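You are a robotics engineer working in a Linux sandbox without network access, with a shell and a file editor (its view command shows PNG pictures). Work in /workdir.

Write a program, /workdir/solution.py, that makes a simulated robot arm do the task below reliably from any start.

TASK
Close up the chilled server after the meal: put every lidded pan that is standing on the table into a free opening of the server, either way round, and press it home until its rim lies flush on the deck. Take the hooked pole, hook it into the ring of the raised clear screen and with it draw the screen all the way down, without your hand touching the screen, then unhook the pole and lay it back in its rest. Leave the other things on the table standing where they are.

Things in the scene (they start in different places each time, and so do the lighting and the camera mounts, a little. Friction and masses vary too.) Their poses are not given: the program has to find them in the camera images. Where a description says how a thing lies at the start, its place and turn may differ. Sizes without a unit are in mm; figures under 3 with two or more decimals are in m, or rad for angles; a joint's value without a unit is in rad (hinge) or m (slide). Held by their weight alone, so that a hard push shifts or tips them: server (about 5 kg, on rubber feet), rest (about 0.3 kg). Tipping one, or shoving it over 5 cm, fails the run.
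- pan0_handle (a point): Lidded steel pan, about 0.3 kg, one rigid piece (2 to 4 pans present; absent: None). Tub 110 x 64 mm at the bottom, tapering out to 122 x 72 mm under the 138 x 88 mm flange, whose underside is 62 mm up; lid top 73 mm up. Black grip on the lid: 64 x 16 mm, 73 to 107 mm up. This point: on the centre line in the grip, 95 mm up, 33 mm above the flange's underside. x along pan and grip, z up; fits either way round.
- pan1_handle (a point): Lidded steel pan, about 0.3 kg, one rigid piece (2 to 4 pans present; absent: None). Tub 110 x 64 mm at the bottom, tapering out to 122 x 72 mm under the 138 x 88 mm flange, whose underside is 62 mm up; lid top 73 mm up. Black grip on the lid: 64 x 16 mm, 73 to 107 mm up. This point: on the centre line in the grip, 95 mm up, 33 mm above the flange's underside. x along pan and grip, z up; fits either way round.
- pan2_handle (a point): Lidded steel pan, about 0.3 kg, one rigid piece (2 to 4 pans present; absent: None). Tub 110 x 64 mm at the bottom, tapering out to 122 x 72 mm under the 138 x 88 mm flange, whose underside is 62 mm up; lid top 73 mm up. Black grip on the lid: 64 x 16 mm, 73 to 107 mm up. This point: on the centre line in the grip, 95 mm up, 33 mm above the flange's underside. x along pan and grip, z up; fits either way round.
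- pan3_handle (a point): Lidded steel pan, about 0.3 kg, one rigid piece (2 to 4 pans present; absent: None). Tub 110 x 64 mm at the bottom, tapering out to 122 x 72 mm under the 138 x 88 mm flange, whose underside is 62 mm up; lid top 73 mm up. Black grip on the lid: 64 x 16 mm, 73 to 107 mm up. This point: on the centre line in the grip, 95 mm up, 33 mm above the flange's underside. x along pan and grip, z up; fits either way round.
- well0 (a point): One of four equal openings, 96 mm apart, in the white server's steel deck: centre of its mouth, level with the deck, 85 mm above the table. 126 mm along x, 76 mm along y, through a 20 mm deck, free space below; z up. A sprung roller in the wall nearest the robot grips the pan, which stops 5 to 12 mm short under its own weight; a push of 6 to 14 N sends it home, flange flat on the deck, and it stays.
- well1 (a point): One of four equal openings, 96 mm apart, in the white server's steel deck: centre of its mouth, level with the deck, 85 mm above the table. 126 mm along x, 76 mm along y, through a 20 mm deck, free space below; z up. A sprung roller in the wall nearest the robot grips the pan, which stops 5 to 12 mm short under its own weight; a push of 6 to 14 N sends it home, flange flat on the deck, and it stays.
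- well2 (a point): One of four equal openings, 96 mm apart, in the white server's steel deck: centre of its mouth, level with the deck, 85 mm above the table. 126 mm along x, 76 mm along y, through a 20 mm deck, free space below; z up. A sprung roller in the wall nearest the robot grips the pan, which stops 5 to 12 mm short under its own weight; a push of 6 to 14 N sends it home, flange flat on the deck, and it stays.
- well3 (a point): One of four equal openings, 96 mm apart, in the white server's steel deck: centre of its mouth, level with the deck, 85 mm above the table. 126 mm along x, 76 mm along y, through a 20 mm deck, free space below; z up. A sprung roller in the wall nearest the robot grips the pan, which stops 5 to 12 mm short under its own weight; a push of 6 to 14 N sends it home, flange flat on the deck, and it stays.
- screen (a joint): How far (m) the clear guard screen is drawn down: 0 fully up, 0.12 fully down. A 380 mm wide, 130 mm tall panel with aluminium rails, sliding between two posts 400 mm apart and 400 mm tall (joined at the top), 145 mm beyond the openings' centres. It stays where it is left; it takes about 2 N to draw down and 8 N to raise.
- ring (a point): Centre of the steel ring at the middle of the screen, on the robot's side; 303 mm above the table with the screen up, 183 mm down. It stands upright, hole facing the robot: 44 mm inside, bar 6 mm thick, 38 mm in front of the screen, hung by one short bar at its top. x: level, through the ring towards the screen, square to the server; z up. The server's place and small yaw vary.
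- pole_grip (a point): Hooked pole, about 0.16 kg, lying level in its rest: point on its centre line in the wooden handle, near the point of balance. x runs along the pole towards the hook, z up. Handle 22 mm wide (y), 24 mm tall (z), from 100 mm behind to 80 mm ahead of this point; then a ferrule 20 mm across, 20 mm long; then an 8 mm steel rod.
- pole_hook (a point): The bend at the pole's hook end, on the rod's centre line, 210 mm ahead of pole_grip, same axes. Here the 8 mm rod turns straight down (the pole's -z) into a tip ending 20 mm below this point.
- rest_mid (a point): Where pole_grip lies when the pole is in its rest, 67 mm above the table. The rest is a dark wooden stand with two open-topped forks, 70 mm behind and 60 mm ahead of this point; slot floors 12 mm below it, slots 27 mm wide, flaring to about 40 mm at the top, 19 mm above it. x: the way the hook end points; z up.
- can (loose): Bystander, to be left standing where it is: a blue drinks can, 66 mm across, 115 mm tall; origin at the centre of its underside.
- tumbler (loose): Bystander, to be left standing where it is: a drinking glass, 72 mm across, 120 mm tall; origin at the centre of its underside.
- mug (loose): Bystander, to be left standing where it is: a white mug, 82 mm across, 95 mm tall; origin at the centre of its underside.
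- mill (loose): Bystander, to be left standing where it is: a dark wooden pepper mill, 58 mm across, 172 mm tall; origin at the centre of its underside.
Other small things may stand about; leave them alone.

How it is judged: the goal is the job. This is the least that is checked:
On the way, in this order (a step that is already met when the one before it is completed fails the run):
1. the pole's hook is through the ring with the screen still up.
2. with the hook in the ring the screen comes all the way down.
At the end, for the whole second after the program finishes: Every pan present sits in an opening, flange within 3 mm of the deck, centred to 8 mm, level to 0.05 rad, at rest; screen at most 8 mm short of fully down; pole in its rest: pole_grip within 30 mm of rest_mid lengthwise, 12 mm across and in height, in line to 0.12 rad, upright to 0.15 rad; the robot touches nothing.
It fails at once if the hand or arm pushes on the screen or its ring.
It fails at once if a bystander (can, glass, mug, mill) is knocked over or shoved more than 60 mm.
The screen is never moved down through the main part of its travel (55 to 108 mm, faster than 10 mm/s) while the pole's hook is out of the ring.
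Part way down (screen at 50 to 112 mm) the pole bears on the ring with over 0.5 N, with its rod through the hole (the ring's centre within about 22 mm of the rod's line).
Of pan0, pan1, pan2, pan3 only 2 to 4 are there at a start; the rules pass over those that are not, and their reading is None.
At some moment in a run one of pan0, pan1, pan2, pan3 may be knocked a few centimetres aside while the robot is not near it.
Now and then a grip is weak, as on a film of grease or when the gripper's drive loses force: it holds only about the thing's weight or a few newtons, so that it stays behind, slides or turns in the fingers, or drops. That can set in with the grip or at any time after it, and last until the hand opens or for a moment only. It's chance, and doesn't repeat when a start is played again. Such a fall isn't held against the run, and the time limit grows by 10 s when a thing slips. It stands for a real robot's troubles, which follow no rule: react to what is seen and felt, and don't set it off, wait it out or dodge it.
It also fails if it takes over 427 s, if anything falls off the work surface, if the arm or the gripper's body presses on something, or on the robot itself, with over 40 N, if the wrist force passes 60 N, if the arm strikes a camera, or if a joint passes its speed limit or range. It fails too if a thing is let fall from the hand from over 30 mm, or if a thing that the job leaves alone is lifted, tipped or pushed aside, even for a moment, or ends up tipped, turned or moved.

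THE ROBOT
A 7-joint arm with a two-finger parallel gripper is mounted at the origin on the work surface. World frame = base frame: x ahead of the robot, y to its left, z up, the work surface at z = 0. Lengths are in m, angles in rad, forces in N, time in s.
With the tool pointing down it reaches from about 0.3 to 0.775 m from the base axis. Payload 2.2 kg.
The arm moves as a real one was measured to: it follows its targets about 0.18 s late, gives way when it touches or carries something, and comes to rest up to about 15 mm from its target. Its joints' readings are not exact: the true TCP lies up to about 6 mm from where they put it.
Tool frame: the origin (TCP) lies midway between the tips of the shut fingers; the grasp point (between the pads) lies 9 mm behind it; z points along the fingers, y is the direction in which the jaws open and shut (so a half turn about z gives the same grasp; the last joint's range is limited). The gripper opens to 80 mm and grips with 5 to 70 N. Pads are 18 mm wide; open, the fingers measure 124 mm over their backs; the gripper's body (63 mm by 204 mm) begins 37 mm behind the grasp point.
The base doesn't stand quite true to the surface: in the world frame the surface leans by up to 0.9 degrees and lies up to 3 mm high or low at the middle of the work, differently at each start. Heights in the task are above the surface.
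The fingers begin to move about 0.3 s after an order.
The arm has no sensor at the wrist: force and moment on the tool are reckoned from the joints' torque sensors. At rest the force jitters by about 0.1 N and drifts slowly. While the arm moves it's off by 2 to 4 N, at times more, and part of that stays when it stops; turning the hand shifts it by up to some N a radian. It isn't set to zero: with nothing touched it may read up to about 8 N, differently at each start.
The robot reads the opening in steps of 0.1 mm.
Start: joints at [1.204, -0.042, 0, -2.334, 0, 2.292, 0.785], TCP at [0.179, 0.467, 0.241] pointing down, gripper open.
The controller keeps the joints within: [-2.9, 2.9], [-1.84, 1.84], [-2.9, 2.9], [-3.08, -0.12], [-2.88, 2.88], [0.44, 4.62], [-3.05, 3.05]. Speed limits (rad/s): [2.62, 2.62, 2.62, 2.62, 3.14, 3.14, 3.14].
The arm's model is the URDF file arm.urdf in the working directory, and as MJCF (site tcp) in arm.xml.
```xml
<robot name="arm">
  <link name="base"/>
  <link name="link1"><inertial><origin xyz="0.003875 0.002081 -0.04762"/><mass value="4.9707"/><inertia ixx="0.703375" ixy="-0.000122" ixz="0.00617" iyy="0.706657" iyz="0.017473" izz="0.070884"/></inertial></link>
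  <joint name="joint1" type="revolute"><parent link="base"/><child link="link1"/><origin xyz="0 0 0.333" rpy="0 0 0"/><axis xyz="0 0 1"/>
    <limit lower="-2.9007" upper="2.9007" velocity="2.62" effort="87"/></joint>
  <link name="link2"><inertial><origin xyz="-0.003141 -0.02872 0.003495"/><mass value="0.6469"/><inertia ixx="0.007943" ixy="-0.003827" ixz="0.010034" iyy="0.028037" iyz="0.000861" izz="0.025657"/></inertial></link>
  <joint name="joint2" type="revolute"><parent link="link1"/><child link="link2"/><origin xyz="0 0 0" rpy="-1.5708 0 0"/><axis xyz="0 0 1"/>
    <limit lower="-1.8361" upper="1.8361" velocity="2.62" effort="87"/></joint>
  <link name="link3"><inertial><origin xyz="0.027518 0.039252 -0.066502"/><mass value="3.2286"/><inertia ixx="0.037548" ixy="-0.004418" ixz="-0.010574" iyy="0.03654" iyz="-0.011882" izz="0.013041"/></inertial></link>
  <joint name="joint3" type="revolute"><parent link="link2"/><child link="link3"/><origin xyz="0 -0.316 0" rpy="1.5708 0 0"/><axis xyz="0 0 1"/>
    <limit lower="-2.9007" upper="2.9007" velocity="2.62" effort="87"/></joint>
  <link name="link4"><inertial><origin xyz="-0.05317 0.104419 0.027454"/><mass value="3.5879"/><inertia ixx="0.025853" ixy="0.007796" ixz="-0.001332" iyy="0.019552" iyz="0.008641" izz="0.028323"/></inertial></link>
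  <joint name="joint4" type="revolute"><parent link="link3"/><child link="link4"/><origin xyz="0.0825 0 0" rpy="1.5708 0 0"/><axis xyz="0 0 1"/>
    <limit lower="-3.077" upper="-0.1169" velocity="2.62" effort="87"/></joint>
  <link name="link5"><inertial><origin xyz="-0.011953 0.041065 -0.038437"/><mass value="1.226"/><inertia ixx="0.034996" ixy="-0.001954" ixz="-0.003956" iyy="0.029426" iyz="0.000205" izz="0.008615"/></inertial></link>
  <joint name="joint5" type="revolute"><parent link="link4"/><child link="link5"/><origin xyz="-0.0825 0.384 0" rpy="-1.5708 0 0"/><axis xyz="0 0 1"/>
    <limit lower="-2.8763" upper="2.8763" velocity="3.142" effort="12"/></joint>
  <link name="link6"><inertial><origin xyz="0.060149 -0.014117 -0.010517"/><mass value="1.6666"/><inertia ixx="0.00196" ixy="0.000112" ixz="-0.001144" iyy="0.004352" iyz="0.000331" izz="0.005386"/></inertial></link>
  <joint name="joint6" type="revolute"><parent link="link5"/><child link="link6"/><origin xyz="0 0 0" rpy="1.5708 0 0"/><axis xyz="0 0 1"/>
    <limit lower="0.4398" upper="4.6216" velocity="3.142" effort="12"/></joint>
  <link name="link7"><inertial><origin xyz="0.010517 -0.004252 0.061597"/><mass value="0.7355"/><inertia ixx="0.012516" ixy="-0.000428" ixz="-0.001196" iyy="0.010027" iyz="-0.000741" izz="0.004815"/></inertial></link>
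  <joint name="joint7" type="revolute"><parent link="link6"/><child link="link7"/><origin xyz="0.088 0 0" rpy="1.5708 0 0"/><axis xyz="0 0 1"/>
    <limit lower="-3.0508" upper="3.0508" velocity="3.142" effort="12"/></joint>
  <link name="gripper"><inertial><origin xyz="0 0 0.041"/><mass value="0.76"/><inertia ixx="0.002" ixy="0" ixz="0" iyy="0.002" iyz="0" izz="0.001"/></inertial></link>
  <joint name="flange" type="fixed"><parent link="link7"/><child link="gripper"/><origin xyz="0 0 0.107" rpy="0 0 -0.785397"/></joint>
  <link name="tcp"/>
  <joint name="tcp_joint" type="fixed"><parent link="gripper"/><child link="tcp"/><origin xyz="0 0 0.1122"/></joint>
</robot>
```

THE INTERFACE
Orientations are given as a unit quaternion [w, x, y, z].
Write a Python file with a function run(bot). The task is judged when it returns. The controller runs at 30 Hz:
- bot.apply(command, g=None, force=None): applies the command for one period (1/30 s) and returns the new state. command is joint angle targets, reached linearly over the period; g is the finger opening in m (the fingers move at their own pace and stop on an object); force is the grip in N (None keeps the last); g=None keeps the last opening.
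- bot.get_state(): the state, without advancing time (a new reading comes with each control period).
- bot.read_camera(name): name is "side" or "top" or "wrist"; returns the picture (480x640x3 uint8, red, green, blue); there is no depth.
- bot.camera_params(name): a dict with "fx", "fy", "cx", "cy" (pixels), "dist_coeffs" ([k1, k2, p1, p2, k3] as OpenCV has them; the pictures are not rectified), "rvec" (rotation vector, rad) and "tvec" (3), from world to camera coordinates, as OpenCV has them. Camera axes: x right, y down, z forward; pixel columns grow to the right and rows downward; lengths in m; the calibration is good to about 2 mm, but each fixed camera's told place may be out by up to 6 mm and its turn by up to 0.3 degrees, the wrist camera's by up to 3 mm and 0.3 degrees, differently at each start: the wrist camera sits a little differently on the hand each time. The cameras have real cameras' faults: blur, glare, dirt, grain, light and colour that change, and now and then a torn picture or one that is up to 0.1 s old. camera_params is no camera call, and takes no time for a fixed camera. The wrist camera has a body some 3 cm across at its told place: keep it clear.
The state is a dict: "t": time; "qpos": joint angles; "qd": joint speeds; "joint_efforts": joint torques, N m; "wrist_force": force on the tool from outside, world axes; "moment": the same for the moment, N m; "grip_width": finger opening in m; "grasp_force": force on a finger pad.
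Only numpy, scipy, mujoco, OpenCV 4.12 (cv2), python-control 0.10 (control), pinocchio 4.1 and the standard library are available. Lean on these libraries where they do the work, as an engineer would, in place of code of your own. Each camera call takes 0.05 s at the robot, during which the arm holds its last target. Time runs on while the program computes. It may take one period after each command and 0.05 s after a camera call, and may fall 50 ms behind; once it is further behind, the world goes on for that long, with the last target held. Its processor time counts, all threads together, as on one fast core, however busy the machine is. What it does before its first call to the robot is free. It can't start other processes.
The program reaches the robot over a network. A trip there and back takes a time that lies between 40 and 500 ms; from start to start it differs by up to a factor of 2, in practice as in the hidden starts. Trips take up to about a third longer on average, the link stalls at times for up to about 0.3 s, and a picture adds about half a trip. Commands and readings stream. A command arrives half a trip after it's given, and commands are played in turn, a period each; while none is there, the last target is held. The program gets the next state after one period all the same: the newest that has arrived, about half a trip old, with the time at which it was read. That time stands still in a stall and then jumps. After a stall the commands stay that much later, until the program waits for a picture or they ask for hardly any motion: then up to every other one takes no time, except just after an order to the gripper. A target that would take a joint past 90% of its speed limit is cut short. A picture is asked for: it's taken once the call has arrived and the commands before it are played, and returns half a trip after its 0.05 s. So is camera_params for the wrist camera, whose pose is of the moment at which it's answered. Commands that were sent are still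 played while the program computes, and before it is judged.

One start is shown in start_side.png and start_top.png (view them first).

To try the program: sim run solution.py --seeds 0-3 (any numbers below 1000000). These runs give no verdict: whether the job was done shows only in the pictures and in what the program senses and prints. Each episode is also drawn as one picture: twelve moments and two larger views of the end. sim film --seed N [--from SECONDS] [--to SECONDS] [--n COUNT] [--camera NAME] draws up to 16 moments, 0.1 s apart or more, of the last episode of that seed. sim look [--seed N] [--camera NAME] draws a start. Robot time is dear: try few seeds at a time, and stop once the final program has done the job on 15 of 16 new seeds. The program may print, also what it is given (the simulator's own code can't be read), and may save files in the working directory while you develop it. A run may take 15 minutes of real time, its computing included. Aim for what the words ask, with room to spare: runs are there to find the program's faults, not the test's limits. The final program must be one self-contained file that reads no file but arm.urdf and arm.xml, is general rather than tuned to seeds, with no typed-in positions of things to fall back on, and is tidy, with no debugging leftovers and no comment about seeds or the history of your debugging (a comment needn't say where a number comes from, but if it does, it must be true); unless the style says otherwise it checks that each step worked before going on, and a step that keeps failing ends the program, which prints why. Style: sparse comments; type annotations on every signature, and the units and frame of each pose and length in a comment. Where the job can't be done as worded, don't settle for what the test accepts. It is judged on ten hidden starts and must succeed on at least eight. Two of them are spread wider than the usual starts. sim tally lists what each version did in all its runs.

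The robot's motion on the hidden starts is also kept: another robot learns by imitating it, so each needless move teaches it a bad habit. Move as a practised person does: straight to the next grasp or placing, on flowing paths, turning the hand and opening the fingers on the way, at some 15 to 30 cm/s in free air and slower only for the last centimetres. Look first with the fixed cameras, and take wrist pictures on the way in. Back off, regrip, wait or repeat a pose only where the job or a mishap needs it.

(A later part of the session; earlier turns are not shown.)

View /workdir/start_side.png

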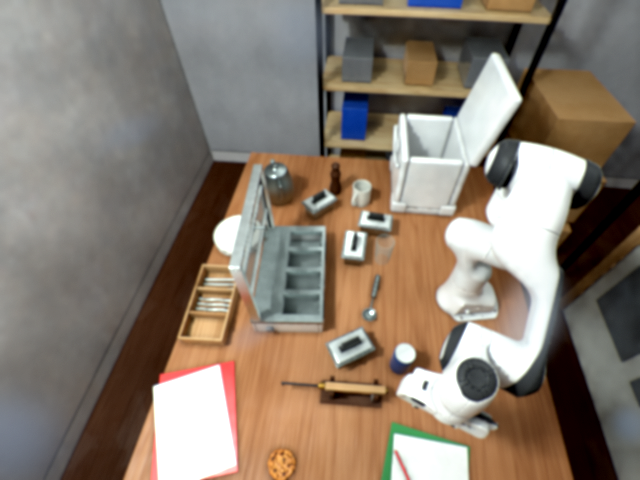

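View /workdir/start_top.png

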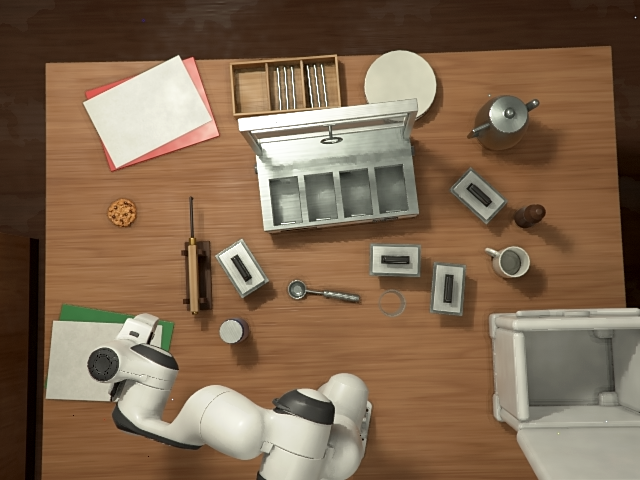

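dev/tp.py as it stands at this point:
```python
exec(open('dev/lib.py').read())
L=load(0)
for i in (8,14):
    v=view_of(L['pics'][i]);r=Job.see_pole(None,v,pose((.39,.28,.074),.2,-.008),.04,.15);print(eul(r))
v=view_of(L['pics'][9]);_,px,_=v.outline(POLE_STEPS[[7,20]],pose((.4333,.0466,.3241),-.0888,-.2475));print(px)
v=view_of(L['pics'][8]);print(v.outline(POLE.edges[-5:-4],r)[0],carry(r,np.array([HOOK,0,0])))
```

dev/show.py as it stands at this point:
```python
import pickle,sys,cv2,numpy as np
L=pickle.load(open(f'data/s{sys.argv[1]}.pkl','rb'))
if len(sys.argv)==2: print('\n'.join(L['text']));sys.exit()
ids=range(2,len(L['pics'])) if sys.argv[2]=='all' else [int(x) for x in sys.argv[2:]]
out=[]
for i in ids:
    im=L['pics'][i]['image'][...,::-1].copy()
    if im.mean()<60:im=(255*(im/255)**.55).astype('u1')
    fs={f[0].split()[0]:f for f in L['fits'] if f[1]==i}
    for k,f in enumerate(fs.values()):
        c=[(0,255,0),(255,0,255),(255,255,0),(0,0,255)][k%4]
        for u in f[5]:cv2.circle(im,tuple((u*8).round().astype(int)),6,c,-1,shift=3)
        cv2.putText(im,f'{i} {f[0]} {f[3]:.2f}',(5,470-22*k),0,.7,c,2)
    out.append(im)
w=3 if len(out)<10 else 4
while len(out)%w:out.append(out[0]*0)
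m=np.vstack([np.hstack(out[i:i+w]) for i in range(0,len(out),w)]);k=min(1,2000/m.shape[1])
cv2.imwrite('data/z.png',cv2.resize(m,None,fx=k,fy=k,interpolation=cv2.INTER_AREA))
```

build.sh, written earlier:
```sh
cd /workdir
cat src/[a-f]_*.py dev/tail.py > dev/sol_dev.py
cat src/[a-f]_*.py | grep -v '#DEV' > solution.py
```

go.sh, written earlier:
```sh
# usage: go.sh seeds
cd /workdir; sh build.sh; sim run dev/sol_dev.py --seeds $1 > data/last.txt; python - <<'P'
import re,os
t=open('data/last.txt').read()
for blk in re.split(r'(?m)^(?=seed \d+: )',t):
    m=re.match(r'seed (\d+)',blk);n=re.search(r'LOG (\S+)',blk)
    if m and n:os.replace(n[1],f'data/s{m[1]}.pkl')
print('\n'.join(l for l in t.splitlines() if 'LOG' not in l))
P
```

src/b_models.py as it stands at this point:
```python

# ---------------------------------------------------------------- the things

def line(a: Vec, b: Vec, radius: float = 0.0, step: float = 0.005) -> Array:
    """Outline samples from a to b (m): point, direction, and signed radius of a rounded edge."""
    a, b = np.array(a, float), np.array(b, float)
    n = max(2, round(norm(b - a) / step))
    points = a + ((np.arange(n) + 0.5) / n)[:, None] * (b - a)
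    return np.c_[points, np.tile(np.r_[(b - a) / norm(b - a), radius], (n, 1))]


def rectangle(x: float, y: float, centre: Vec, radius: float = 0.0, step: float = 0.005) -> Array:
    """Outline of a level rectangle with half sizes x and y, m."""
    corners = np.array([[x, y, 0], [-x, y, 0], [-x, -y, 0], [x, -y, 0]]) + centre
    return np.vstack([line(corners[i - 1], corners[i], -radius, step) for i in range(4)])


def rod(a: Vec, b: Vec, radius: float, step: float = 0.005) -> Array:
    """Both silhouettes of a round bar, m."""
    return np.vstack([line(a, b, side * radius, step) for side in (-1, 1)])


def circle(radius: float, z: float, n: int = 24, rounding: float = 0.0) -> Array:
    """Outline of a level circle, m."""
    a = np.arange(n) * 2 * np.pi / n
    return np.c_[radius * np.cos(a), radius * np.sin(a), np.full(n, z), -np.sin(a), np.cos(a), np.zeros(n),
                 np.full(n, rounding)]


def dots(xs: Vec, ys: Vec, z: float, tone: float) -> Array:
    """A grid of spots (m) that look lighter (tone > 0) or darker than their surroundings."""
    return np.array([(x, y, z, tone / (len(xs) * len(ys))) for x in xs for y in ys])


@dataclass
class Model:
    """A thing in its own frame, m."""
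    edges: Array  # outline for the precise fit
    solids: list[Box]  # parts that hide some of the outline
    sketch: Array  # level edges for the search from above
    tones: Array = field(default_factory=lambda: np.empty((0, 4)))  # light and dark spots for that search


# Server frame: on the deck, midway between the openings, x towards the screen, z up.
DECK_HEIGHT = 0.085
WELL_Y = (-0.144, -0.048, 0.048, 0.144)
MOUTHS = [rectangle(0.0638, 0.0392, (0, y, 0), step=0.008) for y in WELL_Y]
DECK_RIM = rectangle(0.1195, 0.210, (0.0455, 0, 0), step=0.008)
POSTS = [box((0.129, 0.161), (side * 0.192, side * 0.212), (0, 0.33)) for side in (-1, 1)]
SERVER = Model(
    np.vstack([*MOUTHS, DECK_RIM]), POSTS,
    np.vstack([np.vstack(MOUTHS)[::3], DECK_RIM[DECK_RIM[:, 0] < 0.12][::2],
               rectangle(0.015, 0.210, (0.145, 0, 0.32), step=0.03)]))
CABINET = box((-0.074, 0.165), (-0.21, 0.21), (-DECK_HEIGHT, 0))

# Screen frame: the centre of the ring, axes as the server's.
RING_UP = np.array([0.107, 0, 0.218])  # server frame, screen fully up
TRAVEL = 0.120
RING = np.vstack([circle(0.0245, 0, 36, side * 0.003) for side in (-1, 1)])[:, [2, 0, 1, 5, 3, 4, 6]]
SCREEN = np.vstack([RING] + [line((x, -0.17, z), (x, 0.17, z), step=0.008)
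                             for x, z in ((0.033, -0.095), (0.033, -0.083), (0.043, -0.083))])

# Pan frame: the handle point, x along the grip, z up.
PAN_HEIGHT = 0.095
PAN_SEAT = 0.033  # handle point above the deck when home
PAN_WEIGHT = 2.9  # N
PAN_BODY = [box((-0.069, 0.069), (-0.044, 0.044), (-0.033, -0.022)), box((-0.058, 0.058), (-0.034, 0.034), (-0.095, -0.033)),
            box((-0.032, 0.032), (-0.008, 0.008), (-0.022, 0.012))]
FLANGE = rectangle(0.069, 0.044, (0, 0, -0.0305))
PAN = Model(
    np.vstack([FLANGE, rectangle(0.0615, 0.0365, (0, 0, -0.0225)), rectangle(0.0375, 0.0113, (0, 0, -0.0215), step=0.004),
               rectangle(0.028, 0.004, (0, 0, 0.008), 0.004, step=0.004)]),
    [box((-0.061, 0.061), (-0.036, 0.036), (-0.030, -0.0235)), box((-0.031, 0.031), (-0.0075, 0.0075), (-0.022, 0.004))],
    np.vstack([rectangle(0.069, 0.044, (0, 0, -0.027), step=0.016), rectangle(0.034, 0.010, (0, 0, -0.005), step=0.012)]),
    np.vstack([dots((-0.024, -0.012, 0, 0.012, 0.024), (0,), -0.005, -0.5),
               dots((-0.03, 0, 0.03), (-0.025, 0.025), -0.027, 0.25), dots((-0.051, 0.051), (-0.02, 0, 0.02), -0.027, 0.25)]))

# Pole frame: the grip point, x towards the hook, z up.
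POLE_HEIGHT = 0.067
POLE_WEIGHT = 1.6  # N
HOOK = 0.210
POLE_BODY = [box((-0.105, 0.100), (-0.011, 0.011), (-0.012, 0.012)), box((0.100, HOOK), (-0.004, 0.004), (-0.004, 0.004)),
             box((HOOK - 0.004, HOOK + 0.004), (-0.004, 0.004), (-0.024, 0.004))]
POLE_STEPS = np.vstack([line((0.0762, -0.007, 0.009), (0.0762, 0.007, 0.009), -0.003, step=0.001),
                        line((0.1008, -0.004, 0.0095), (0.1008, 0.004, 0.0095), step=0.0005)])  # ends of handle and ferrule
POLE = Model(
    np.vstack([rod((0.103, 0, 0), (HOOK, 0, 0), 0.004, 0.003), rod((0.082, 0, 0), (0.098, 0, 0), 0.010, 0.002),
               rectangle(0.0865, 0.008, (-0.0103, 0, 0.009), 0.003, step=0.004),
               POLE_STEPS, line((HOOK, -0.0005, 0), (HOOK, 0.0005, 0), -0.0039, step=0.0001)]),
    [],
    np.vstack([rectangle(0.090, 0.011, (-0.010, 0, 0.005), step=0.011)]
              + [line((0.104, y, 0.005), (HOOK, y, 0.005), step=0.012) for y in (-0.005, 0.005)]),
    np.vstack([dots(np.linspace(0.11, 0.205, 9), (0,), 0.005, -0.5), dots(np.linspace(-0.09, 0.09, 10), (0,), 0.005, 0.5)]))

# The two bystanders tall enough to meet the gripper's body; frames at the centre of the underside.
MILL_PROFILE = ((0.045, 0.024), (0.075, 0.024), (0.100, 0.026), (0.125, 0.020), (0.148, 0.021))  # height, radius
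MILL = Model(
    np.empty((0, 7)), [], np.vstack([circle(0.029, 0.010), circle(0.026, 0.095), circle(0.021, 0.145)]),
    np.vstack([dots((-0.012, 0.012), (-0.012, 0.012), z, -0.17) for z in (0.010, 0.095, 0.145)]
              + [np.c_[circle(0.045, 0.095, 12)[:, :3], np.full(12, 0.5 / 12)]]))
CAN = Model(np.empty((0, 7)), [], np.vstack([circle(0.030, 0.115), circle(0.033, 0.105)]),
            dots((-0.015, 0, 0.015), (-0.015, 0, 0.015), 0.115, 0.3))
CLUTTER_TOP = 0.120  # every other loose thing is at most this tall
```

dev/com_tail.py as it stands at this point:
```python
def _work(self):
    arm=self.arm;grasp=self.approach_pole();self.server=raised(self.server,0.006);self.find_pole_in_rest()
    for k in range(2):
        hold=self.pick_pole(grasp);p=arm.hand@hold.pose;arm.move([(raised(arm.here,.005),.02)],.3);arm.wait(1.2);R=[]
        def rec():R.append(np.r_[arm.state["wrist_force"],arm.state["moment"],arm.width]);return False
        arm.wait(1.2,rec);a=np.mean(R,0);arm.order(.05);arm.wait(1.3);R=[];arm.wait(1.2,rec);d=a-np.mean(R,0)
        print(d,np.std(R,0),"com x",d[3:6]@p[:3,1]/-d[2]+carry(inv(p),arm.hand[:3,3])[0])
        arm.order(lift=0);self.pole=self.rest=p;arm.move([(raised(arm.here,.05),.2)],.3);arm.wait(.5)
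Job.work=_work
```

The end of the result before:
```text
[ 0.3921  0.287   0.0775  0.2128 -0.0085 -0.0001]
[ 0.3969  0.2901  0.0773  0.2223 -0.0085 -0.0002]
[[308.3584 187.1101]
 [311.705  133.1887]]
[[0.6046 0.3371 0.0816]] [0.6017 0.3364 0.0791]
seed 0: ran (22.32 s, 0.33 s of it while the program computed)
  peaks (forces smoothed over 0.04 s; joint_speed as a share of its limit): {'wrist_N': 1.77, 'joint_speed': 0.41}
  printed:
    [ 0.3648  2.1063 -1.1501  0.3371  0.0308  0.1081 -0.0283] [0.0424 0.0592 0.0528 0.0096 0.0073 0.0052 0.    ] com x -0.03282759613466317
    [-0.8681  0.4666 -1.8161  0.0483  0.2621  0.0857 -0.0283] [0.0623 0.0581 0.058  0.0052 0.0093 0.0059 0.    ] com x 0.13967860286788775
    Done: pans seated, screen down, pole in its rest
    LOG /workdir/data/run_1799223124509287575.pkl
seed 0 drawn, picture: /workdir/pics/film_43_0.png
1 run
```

```bash
cd /workdir; sed -i 's/0\.0762/0.0752/g; s/0\.1008/0.0997/g; s/rectangle(0.0865, 0.008, (-0.0103/rectangle(0.0862, 0.008, (-0.011/' src/b_models.py; sh build.sh; python dev/tp.py | head -2; sed -i 's/raised(arm.here,.005),.02/raised(arm.here,.02),.05/; s/range(2)/range(3)/; s/arm.move(\[(raised(arm.here,.05),.2)\],.3);arm.wait(.5)/self.pole=raised(p,0);arm.move([(raised(arm.here,.06),.2)],.3);self.find_pole_in_rest()/' dev/com_tail.py; cat dev/sol_dev.py dev/com_tail.py > dev/com.py; sim run dev/com.py --seeds 5
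```

```text
[ 0.393   0.2873  0.0765  0.2127 -0.0079 -0.0001]
[ 0.398   0.2903  0.0762  0.2223 -0.0078 -0.0002]
seed 5: ran (31.32 s, 0.39 s of it while the program computed)
  peaks (forces smoothed over 0.04 s; joint_speed as a share of its limit): {'wrist_N': 2.09, 'joint_speed': 0.5}
  printed:
    [ 0.3579 -0.3484 -1.8551 -0.1579 -0.0095 -0.0518 -0.0283] [0.0397 0.0505 0.0451 0.0097 0.0106 0.0065 0.    ] com x 0.002259756952927952
    [ 0.422   0.307  -2.367  -0.042  -0.0329 -0.0523 -0.0284] [0.0789 0.0431 0.071  0.0109 0.0174 0.009  0.    ] com x -0.008666828573394493
    [-0.6122  0.0267 -1.0588  0.0837  0.3181  0.12   -0.0286] [0.0487 0.0451 0.0573 0.0108 0.0071 0.0054 0.    ] com x 0.29955378287488144
    Done: pans seated, screen down, pole in its rest
    LOG /workdir/data/run_1799223195251446783.pkl
seed 5 drawn, picture: /workdir/pics/film_44_5.png
1 run
```

```bash
cd /workdir; time sh go.sh 19,15,11,8; for s in 19 15 11 8; do echo == $s; python dev/show.py $s; done
```

```text
seed 19: ran (65.24 s, 1.43 s of it while the program computed)
  peaks (forces smoothed over 0.04 s; joint_speed as a share of its limit): {'wrist_N': 31.69, 'joint_speed': 0.59}
  printed:
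    A pan slipped from the fingers
    Done: pans seated, screen down, pole in its rest
seed 15: ran (42.85 s, 0.65 s of it while the program computed)
  peaks (forces smoothed over 0.04 s; joint_speed as a share of its limit): {'wrist_N': 23.76, 'joint_speed': 0.49}
  printed:
    Done: pans seated, screen down, pole in its rest
seed 11: ran (44.68 s, 0.92 s of it while the program computed)
  peaks (forces smoothed over 0.04 s; joint_speed as a share of its limit): {'wrist_N': 22.17, 'joint_speed': 0.48}
  printed:
    Done: pans seated, screen down, pole in its rest
seed 8: ran (45.43 s, 0.78 s of it while the program computed)
  peaks (forces smoothed over 0.04 s; joint_speed as a share of its limit): {'wrist_N': 24.01, 'joint_speed': 0.5}
  printed:
    Done: pans seated, screen down, pole in its rest
seed 8 drawn, picture: /workdir/pics/film_48_8.png
seed 11 drawn, picture: /workdir/pics/film_48_11.png
seed 15 drawn, picture: /workdir/pics/film_48_15.png
seed 19 drawn, picture: /workdir/pics/film_48_19.png
4 run
== 19
  1.52 plan 0.206 [ 0.     0.    -0.006  0.     0.     0.   ] 1 0
  5.43 pan 1.00 pic 2 sup 0.74 n 201 [ 0.4833 -0.1717  0.094 ] [ 1.3741 -0.0013 -0.0049]
  5.43 moved [-0.0117 -0.0008 -0.001  -0.0049 -0.0014  0.0127] False
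  8.89 pan lost at [ 0.487  -0.1701  0.1164] w 0.000476
 10.79 pan 1.07 pic 3 sup 0.68 n 190 [ 0.4852 -0.1711  0.0944] [ 1.3699  0.0254 -0.0128]
 10.79 plan 0.199 [ 0.     0.    -0.006  0.     0.     0.   ] 1 0
 15.93 held pic 4 sup 0.57 n 103 [0.5153 0.1017 0.2032] [-0.0794 -0.0084  0.0021]
 16.09 slipped pic 4 sup 0.44 n 78 [0.5147 0.1011 0.2045] [-0.0764 -0.0198  0.0012]
 16.16 server pic 4 sup 0.74 n 206 [0.5238 0.1538 0.0908] [-0.0751 -0.0163  0.0048]
 18.31 seated pic 5 sup 0.48 n 87 [0.5192 0.1053 0.1183] [-0.078  -0.0128  0.0098]
 18.31 short [-0.0005 -0.0006 -0.0052  0.005   0.0035 -0.0029] by fk [-0.0009 -0.0007 -0.0048  0.0017  0.0004 -0.0035] F 27.3
 18.75 plan 0.639 [ 0.      0.     -0.006   1.5708  0.      0.    ] 0 0
 21.97 pan 0.82 pic 6 sup 0.68 n 174 [ 0.5118 -0.4069  0.0949] [-0.1234 -0.     -0.0009]
 21.97 moved [-0.0266 -0.0287 -0.0058 -0.0009 -0.     -0.0187] True
 22.02 plan 0.539 [ 0.      0.     -0.006   1.5708  0.      0.    ] 0 0
 27.49 held pic 7 sup 0.56 n 118 [0.5114 0.0098 0.2113] [-0.0796 -0.0124 -0.0087]
 27.63 slipped pic 7 sup 0.57 n 120 [0.5119 0.0081 0.2077] [-0.0791 -0.0219  0.0473]
 27.63 server pic 7 sup 0.78 n 79 [0.519  0.1504 0.0916] [-0.0751 -0.0173  0.0049]
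 29.82 seated pic 8 sup 0.54 n 118 [0.5055 0.0086 0.1278] [-0.0763 -0.0238  0.0066]
 29.82 short [-0.0022  0.0018  0.0039  0.0017 -0.0065 -0.0012] by fk [ 0.0032 -0.0021 -0.0065  0.0064 -0.0062 -0.0047] F 24.6
 30.66 seated pic 9 sup 0.53 n 120 [0.5077 0.0084 0.1284] [-0.0779 -0.0226  0.0111]
 30.66 short [ 0.0001  0.0018  0.0044  0.0061 -0.0054 -0.0027] by fk [ 0.0032 -0.0021 -0.0066  0.0064 -0.0059 -0.0049] F 27.0
 31.50 seated pic 10 sup 0.55 n 118 [0.5049 0.0083 0.1266] [-0.079  -0.0194  0.0057]
 31.50 short [-0.0028  0.0014  0.0027  0.0007 -0.0021 -0.0039] by fk [ 0.003  -0.0021 -0.0069  0.0064 -0.0051 -0.0048] F 32.7
 33.24 held pic 11 sup 0.52 n 118 [0.5065 0.0044 0.2119] [-0.0804 -0.0179 -0.0017]
 33.40 slipped pic 11 sup 0.54 n 121 [0.5064 0.0043 0.2119] [-0.0789 -0.0192 -0.0001]
 33.40 server pic 11 sup 0.80 n 80 [0.5183 0.1509 0.0917] [-0.0745 -0.0177  0.0051]
 35.66 seated pic 12 sup 0.54 n 115 [0.5046 0.009  0.1267] [-0.0767 -0.0249  0.0053]
 35.66 short [-0.0025  0.0016  0.0028  0.0001 -0.0072 -0.0022] by fk [ 0.0037 -0.0019 -0.0065  0.0055 -0.0069 -0.0045] F 28.1
 36.52 seated pic 13 sup 0.53 n 113 [0.5083 0.009  0.1283] [-0.0787 -0.0159  0.0129]
 36.52 short [ 0.0012  0.002   0.0043  0.0077  0.0017 -0.0043] by fk [ 0.0036 -0.0019 -0.0066  0.0055 -0.0066 -0.0045] F 31.9
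 37.27 seated pic 14 sup 0.55 n 118 [0.5078 0.009  0.1284] [-0.0778 -0.0201  0.0133]
 37.27 short [ 0.0007  0.002   0.0044  0.0081 -0.0024 -0.0034] by fk [ 0.0035 -0.002  -0.0069  0.0055 -0.006  -0.0046] F 37.9
 38.99 held pic 15 sup 0.54 n 124 [0.5058 0.0049 0.2121] [-0.0805 -0.0162  0.001 ]
 39.17 slipped pic 15 sup 0.54 n 123 [0.5057 0.0048 0.212 ] [-0.0783 -0.0181  0.0015]
 39.17 server pic 15 sup 0.79 n 78 [0.5184 0.1522 0.0917] [-0.0748 -0.0176  0.0052]
 41.48 seated pic 16 sup 0.55 n 115 [0.5043 0.0101 0.1263] [-0.0768 -0.0223 -0.0026]
 41.48 short [-0.0028  0.0014  0.0023 -0.0079 -0.0047 -0.0019] by fk [ 0.0039 -0.0019 -0.0061  0.0048 -0.0074 -0.0051] F 26.2
 42.25 seated pic 17 sup 0.53 n 116 [0.5107 0.0068 0.1186] [-0.0791 -0.0217  0.0159]
 42.25 short [ 0.0037 -0.0015 -0.0055  0.0106 -0.0041 -0.0043] by fk [ 0.0038 -0.002  -0.0063  0.0048 -0.007  -0.0052] F 30.1
 42.67 pole grasp [ 0.0031  0.     -0.0055  0.     -0.35    0.    ] 0 [0.0213]
 46.54 pole 1.20 pic 19 sup 0.82 n 184 [0.3953 0.4656 0.074 ] [ 0.1275 -0.0193  0.0016]
 46.54 pole vs rest [-0.0029  0.0046  0.0012  0.0017 -0.0193  0.0076]
 48.65 grasp err [ 0.0016 -0.0026  0.0006 -0.0034  0.0003 -0.0011] w 0.021539000000000003
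 48.65 gripped pic 20 sup 0.79 n 111 [0.394  0.4645 0.0737] [ 0.1292 -0.0192 -0.001 ]
 48.65 held [-0.0026  0.      0.0056  0.      0.3497  0.    ] [-0.004   0.0017  0.0059  0.0008  0.3498  0.0038]
 51.59 hold pic 21 sup 0.74 n 113 [0.3718 0.1613 0.3239] [-0.0726 -0.2234 -0.0045]
 51.59 change [ 0.0001 -0.     -0.      0.      0.0015 -0.0003] ends 0.70
 51.59 server pic 21 sup 0.86 n 206 [0.5231 0.1566 0.094 ] [-0.0705 -0.0209  0.0073]
 51.64 screen 0.0076 pic 21 sup 0.72 n 116 [0.6253 0.1485 0.3065] [-0.0706 -0.0209  0.0077]
 53.79 hold pic 22 sup 0.77 n 117 [0.4333 0.1617 0.3105] [-0.0713 -0.0165  0.0042]
 53.79 change [ 0.      0.0001 -0.      0.      0.0022 -0.0004] ends 0.78
 53.79 hook vs ring [ 0.0176 -0.0005  0.0071 -0.0035  0.0045 -0.0007]
 56.97 hold pic 23 sup 0.71 n 108 [0.4355 0.1621 0.1984] [-0.0717 -0.0201  0.0054]
 56.97 change [ 0.      0.     -0.      0.     -0.0003 -0.0004] ends 0.46
 56.97 server pic 23 sup 0.79 n 219 [0.5213 0.1583 0.0921] [-0.0673 -0.0219  0.0106]
 56.97 screen 0.1194 pic 23 sup 0.89 n 120 [0.6258 0.1502 0.193 ] [-0.0675 -0.0218  0.0111]
 60.53 hold pic 24 sup 0.79 n 117 [0.3958 0.4648 0.1246] [ 0.1253 -0.0141  0.0034]
 60.53 change [-0.     -0.     -0.      0.0001  0.0015  0.    ] ends 0.81
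 63.73 pole 1.22 pic 25 sup 0.81 n 186 [0.3966 0.4642 0.0731] [ 0.1264 -0.023   0.0062]
 63.73 pole vs rest [ 0.0011 -0.0016 -0.0008  0.0046 -0.0037 -0.0012]
== 15
  1.08 plan 0.160 [ 0.     0.    -0.006  0.     0.     0.   ] 1 0
  4.12 pan 0.99 pic 2 sup 0.66 n 178 [0.4416 0.001  0.0956] [ 1.3769 -0.0018 -0.0018]
  4.12 moved [-0.005  -0.0078  0.0006 -0.0018 -0.0019  0.0156] False
  8.97 held pic 3 sup 0.67 n 118 [0.6062 0.0111 0.2053] [-0.0954  0.0038 -0.012 ]
  9.06 server pic 3 sup 0.74 n 196 [0.613  0.0603 0.0899] [-0.0832 -0.0021  0.0052]
 11.30 seated pic 4 sup 0.63 n 105 [0.6101 0.0121 0.1205] [-0.0775 -0.0077 -0.0038]
 11.30 short [ 0.0011 -0.0001 -0.0021 -0.0089 -0.0056  0.0057] by fk [ 0.0015 -0.0002 -0.0024 -0.0065 -0.0065  0.0039] F 26.4
 11.68 plan 0.132 [ 0.     0.    -0.006  0.     0.     0.   ] 0 0
 14.10 pan 0.95 pic 5 sup 0.65 n 178 [ 0.5136 -0.2938  0.0943] [0.4723 0.0006 0.    ]
 14.10 moved [-0.0067 -0.0042 -0.0056 -0.      0.0006  0.0534] False
 18.46 held pic 6 sup 0.59 n 100 [ 0.6009 -0.0811  0.2093] [-0.0831 -0.0039  0.0071]
 18.46 server pic 6 sup 0.79 n 134 [0.6112 0.0582 0.0895] [-0.0818 -0.0007  0.0081]
 20.57 seated pic 7 sup 0.68 n 116 [ 0.6015 -0.0857  0.1186] [-0.079   0.003   0.0078]
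 20.57 short [ 0.0022  0.0001 -0.0027 -0.0004  0.0038  0.0027] by fk [ 0.001   0.0001 -0.0022 -0.0015 -0.0045 -0.0026] F 25.9
 20.97 pole grasp [ 0.02   0.    -0.006  0.     0.     0.   ] 0 [0.0109]
 24.78 pole 1.30 pic 9 sup 0.76 n 156 [0.3733 0.378  0.0734] [ 0.1788 -0.0027  0.0077]
 24.78 pole vs rest [ 0.0038  0.0087  0.0071  0.0077 -0.0027 -0.0012]
 26.66 grasp err [ 0.0007 -0.0017  0.0015 -0.0006  0.     -0.0027] w 0.021539000000000003
 26.66 gripped pic 10 sup 0.75 n 87 [0.3723 0.3792 0.0734] [ 0.1788 -0.0027  0.0071]
 26.66 held [-0.0207  0.      0.0045  0.     -0.      0.    ] [-0.0215  0.0029  0.0045  0.0001 -0.      0.0027]
 29.61 hold pic 11 sup 0.76 n 87 [0.4687 0.0679 0.3131] [-0.0742 -0.5768 -0.0068]
 29.61 change [-0.      0.      0.      0.0001 -0.003   0.001 ] ends 0.75
 29.61 server pic 11 sup 0.90 n 203 [0.6114 0.062  0.0921] [-0.0747 -0.0016  0.0098]
 29.67 screen 0.0132 pic 11 sup 0.70 n 121 [0.7177 0.0535 0.297 ] [-0.0742 -0.0015  0.0082]
 31.68 hold pic 12 sup 0.78 n 88 [0.5247 0.0678 0.3057] [-0.0727 -0.0027  0.0024]
 31.68 change [ 0.     -0.     -0.      0.      0.0004  0.0002] ends 0.76
 31.68 hook vs ring [ 0.0164  0.0003  0.0092 -0.0057 -0.0012  0.0014]
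 34.83 hold pic 13 sup 0.76 n 87 [0.5247 0.0684 0.1992] [-0.0729 -0.0019  0.0048]
 34.83 change [-0.     -0.     -0.      0.      0.0003  0.0001] ends 0.77
 34.83 server pic 13 sup 0.85 n 159 [0.6145 0.0611 0.0902] [-0.0759 -0.0052  0.0114]
 34.83 screen 0.1220 pic 13 sup 0.00 n 0 [0.7206 0.052  0.1868] [-0.0759 -0.0052  0.0114]
 38.47 hold pic 14 sup 0.75 n 87 [0.3736 0.3767 0.1238] [0.1734 0.0006 0.01  ]
 38.47 change [-0.     -0.0001 -0.      0.      0.0006  0.0004] ends 0.79
 41.40 pole 1.33 pic 15 sup 0.75 n 161 [0.3736 0.3766 0.0706] [ 0.1741 -0.0077  0.0097]
 41.40 pole vs rest [-0.     -0.0014 -0.0028  0.002  -0.005  -0.0046]
== 11
  1.20 plan 0.524 [ 0.      0.     -0.006   1.5708  0.      0.    ] 3 0
  4.04 pan 1.08 pic 2 sup 0.65 n 171 [0.4184 0.0964 0.0925] [-1.018  -0.0014  0.0037]
  4.04 moved [ 0.0076  0.0111 -0.0025  0.0037 -0.0014  0.0292] False
  8.22 held pic 3 sup 0.48 n 105 [0.5962 0.0895 0.2054] [-0.0761 -0.     -0.0183]
  8.41 slipped pic 3 sup 0.55 n 117 [0.5963 0.0886 0.2022] [-0.0745 -0.011  -0.0547]
  8.46 server pic 3 sup 0.82 n 86 [ 0.5941 -0.0577  0.0873] [-0.0785 -0.0007 -0.002 ]
 10.59 seated pic 4 sup 0.49 n 101 [0.6045 0.0869 0.1172] [-0.0768 -0.0143 -0.0162]
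 10.59 short [-0.0009  0.001  -0.0029 -0.0143 -0.0135  0.0015] by fk [-0.0012  0.0011 -0.0027 -0.0033 -0.0058  0.0022] F 23.4
 10.95 plan 0.943 [ 0.012  0.    -0.006  0.     0.     0.   ] 0 0
 14.47 pan 0.98 pic 5 sup 0.72 n 186 [ 0.306  -0.3861  0.0938] [-0.4509 -0.0007 -0.0045]
 14.47 moved [-0.0105 -0.0083 -0.0036 -0.0045 -0.0006 -0.032 ] False
 19.56 held pic 6 sup 0.67 n 100 [ 0.5819 -0.2007  0.2074] [-0.08   -0.0053 -0.0071]
 19.56 server pic 6 sup 0.82 n 153 [ 0.5853 -0.0597  0.083 ] [-0.0799 -0.0016 -0.0052]
 21.85 seated pic 7 sup 0.58 n 91 [ 0.5747 -0.2023  0.1175] [-0.0816 -0.0048 -0.0113]
 21.85 short [ 0.0008  0.0009  0.0007 -0.006  -0.0031 -0.0017] by fk [ 0.0006  0.001   0.0007 -0.003  -0.003   0.0012] F 25.0
 22.21 pole grasp [ 0.0223  0.     -0.0057  0.     -0.26    0.    ] 0 [0.0139]
 25.82 pole 1.21 pic 9 sup 0.89 n 197 [0.3999 0.2449 0.0669] [ 0.3534  0.0001 -0.0054]
 25.82 pole vs rest [ 0.0064  0.0067  0.0011 -0.0054  0.      0.0234]
 27.77 grasp err [-0.0003 -0.0019  0.001  -0.0022  0.0015  0.0025] w 0.021539000000000003
 27.77 gripped pic 10 sup 0.72 n 103 [0.3993 0.2418 0.0669] [ 0.3557  0.0001 -0.0082]
 27.77 held [-0.0198  0.      0.0102  0.      0.2585  0.    ] [-0.0214 -0.0007  0.0106  0.0001  0.2585  0.0005]
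 30.68 hold pic 11 sup 0.64 n 91 [ 0.4417 -0.0473  0.3116] [-0.0777 -0.3142 -0.0034]
 30.68 change [ 0.     -0.0001 -0.      0.0001  0.001  -0.0005] ends 0.62
 30.68 server pic 11 sup 0.78 n 170 [ 0.588  -0.0582  0.0876] [-0.079  -0.0054 -0.0083]
 30.74 screen 0.0032 pic 11 sup 0.57 n 90 [ 0.6937 -0.0642  0.303 ] [-0.078  -0.0054 -0.0117]
 32.63 hold pic 12 sup 0.69 n 96 [ 0.5006 -0.049   0.3107] [-0.0779 -0.0023 -0.0141]
 32.63 change [ 0.      0.0001 -0.      0.      0.001  -0.0004] ends 0.62
 32.63 hook vs ring [ 0.0164  0.      0.0082 -0.0024  0.003   0.0001]
 35.86 hold pic 13 sup 0.66 n 93 [ 0.5011 -0.0495  0.1944] [-0.0759 -0.0029 -0.0112]
 35.86 change [ 0.     -0.     -0.      0.      0.0007 -0.0001] ends 0.57
 35.86 server pic 13 sup 0.85 n 200 [ 0.5874 -0.0557  0.0871] [-0.0792 -0.0091 -0.0144]
 35.86 screen 0.1191 pic 13 sup 0.65 n 91 [ 0.6933 -0.0627  0.1869] [-0.0786 -0.0093 -0.0155]
 40.27 hold pic 14 sup 0.66 n 95 [0.4002 0.2433 0.118 ] [ 0.3487  0.0021 -0.0054]
 40.27 change [ 0.      0.     -0.      0.0001  0.0012  0.0002] ends 0.53
 43.23 pole 1.20 pic 15 sup 0.89 n 197 [0.4007 0.2427 0.0665] [ 0.3453 -0.0029 -0.0169]
 43.23 pole vs rest [ 0.     -0.0023 -0.0004 -0.0115 -0.0029 -0.0081]
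== 8
  1.56 plan 0.127 [ 0.     0.    -0.006  0.     0.     0.   ] 1 0
  5.08 pan 1.04 pic 2 sup 0.67 n 182 [ 0.4325 -0.0529  0.0964] [ 0.1126  0.0007 -0.0033]
  5.08 moved [ 0.0052  0.0016  0.0014 -0.0033  0.0006  0.0079] False
  9.47 held pic 3 sup 0.67 n 112 [ 0.607  -0.0092  0.208 ] [ 0.0546 -0.0065 -0.0105]
  9.55 server pic 3 sup 0.77 n 199 [0.6028 0.0358 0.0875] [ 0.07   -0.0022 -0.0069]
 11.94 seated pic 4 sup 0.66 n 114 [ 0.6081 -0.0111  0.1195] [ 0.0732 -0.0035 -0.016 ]
 11.94 short [ 0.002   0.0006 -0.0014 -0.009  -0.0014  0.0032] by fk [ 0.0016  0.0007 -0.0015 -0.0043 -0.007   0.0066] F 27.0
 12.36 plan 0.178 [ 0.     0.    -0.006  0.     0.     0.   ] 0 0
 15.16 pan 1.08 pic 5 sup 0.75 n 200 [ 0.4122 -0.2816  0.0984] [ 0.7813  0.0008 -0.0023]
 15.16 moved [-0.002  -0.0014  0.0009 -0.0023  0.0007  0.0482] False
 20.07 held pic 6 sup 0.66 n 120 [ 0.6144 -0.1051  0.2081] [ 0.0688  0.0047 -0.0044]
 20.07 server pic 6 sup 0.77 n 129 [0.6025 0.0355 0.0858] [ 0.0653 -0.0024 -0.0069]
 22.52 seated pic 7 sup 0.65 n 119 [ 0.6127 -0.1066  0.1196] [ 0.0688 -0.0121 -0.0111]
 22.52 short [ 0.001   0.0013 -0.0002 -0.0042 -0.0098  0.0034] by fk [ 0.0019  0.0013  0.0001  0.0004 -0.0066  0.002 ] F 26.5
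 22.92 pole grasp [ 0.02   0.    -0.006  0.     0.     0.   ] 0 [0.0147]
 26.72 pole 1.30 pic 9 sup 0.83 n 173 [0.3839 0.3393 0.0684] [ 0.0565 -0.0024 -0.0068]
 26.72 pole vs rest [-0.0006  0.0084 -0.002  -0.0068 -0.0025  0.0265]
 28.81 grasp err [ 0.0005 -0.0013  0.0011  0.      0.0012 -0.0021] w 0.021658
 28.81 gripped pic 10 sup 0.77 n 90 [0.3842 0.3395 0.0688] [ 0.0546 -0.0025 -0.0067]
 28.81 held [-0.0205  0.      0.0048  0.     -0.0012  0.    ] [-0.0202  0.0014  0.0051  0.     -0.0012  0.0002]
 31.80 hold pic 11 sup 0.84 n 103 [0.4592 0.0286 0.3098] [ 0.0689 -0.5732 -0.004 ]
 31.80 change [ 0.      0.0002 -0.     -0.0001  0.0004 -0.0007] ends 0.89
 31.80 server pic 11 sup 0.88 n 191 [0.6036 0.0381 0.0898] [ 0.0701 -0.0031 -0.0087]
 31.80 screen 0.0209 pic 11 sup 0.69 n 118 [0.7094 0.049  0.2872] [ 0.0707 -0.0031 -0.0104]
 34.08 hold pic 12 sup 0.85 n 104 [0.5164 0.0355 0.2958] [ 0.0709 -0.0037 -0.0143]
 34.08 change [ 0.      0.     -0.     -0.     -0.0002 -0.0003] ends 0.86
 34.08 hook vs ring [ 0.0166  0.0001  0.0093 -0.0039 -0.0006  0.0002]
 37.12 hold pic 13 sup 0.85 n 105 [0.5166 0.0348 0.1972] [ 0.0709 -0.0055 -0.0108]
 37.12 change [-0.0001 -0.      0.     -0.0001 -0.0019 -0.0003] ends 0.88
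 37.12 server pic 13 sup 0.79 n 153 [0.6044 0.0381 0.0889] [ 0.0695 -0.0035 -0.0077]
 37.12 screen 0.1220 pic 13 sup 0.00 n 0 [0.7107 0.0463 0.1853] [ 0.0695 -0.0035 -0.0077]
 40.87 hold pic 14 sup 0.80 n 99 [0.3844 0.3375 0.1191] [ 0.0544 -0.0032 -0.007 ]
 40.87 change [ 0.     -0.0001  0.      0.     -0.0017  0.0003] ends 0.89
 43.94 pole 1.32 pic 15 sup 0.83 n 176 [0.3842 0.3372 0.0655] [ 0.0535 -0.0036 -0.0076]
 43.94 pole vs rest [ 0.0001 -0.0021 -0.003  -0.0009 -0.0011 -0.0031]

real	1m32.606s
user	0m0.045s
sys	0m0.018s
```

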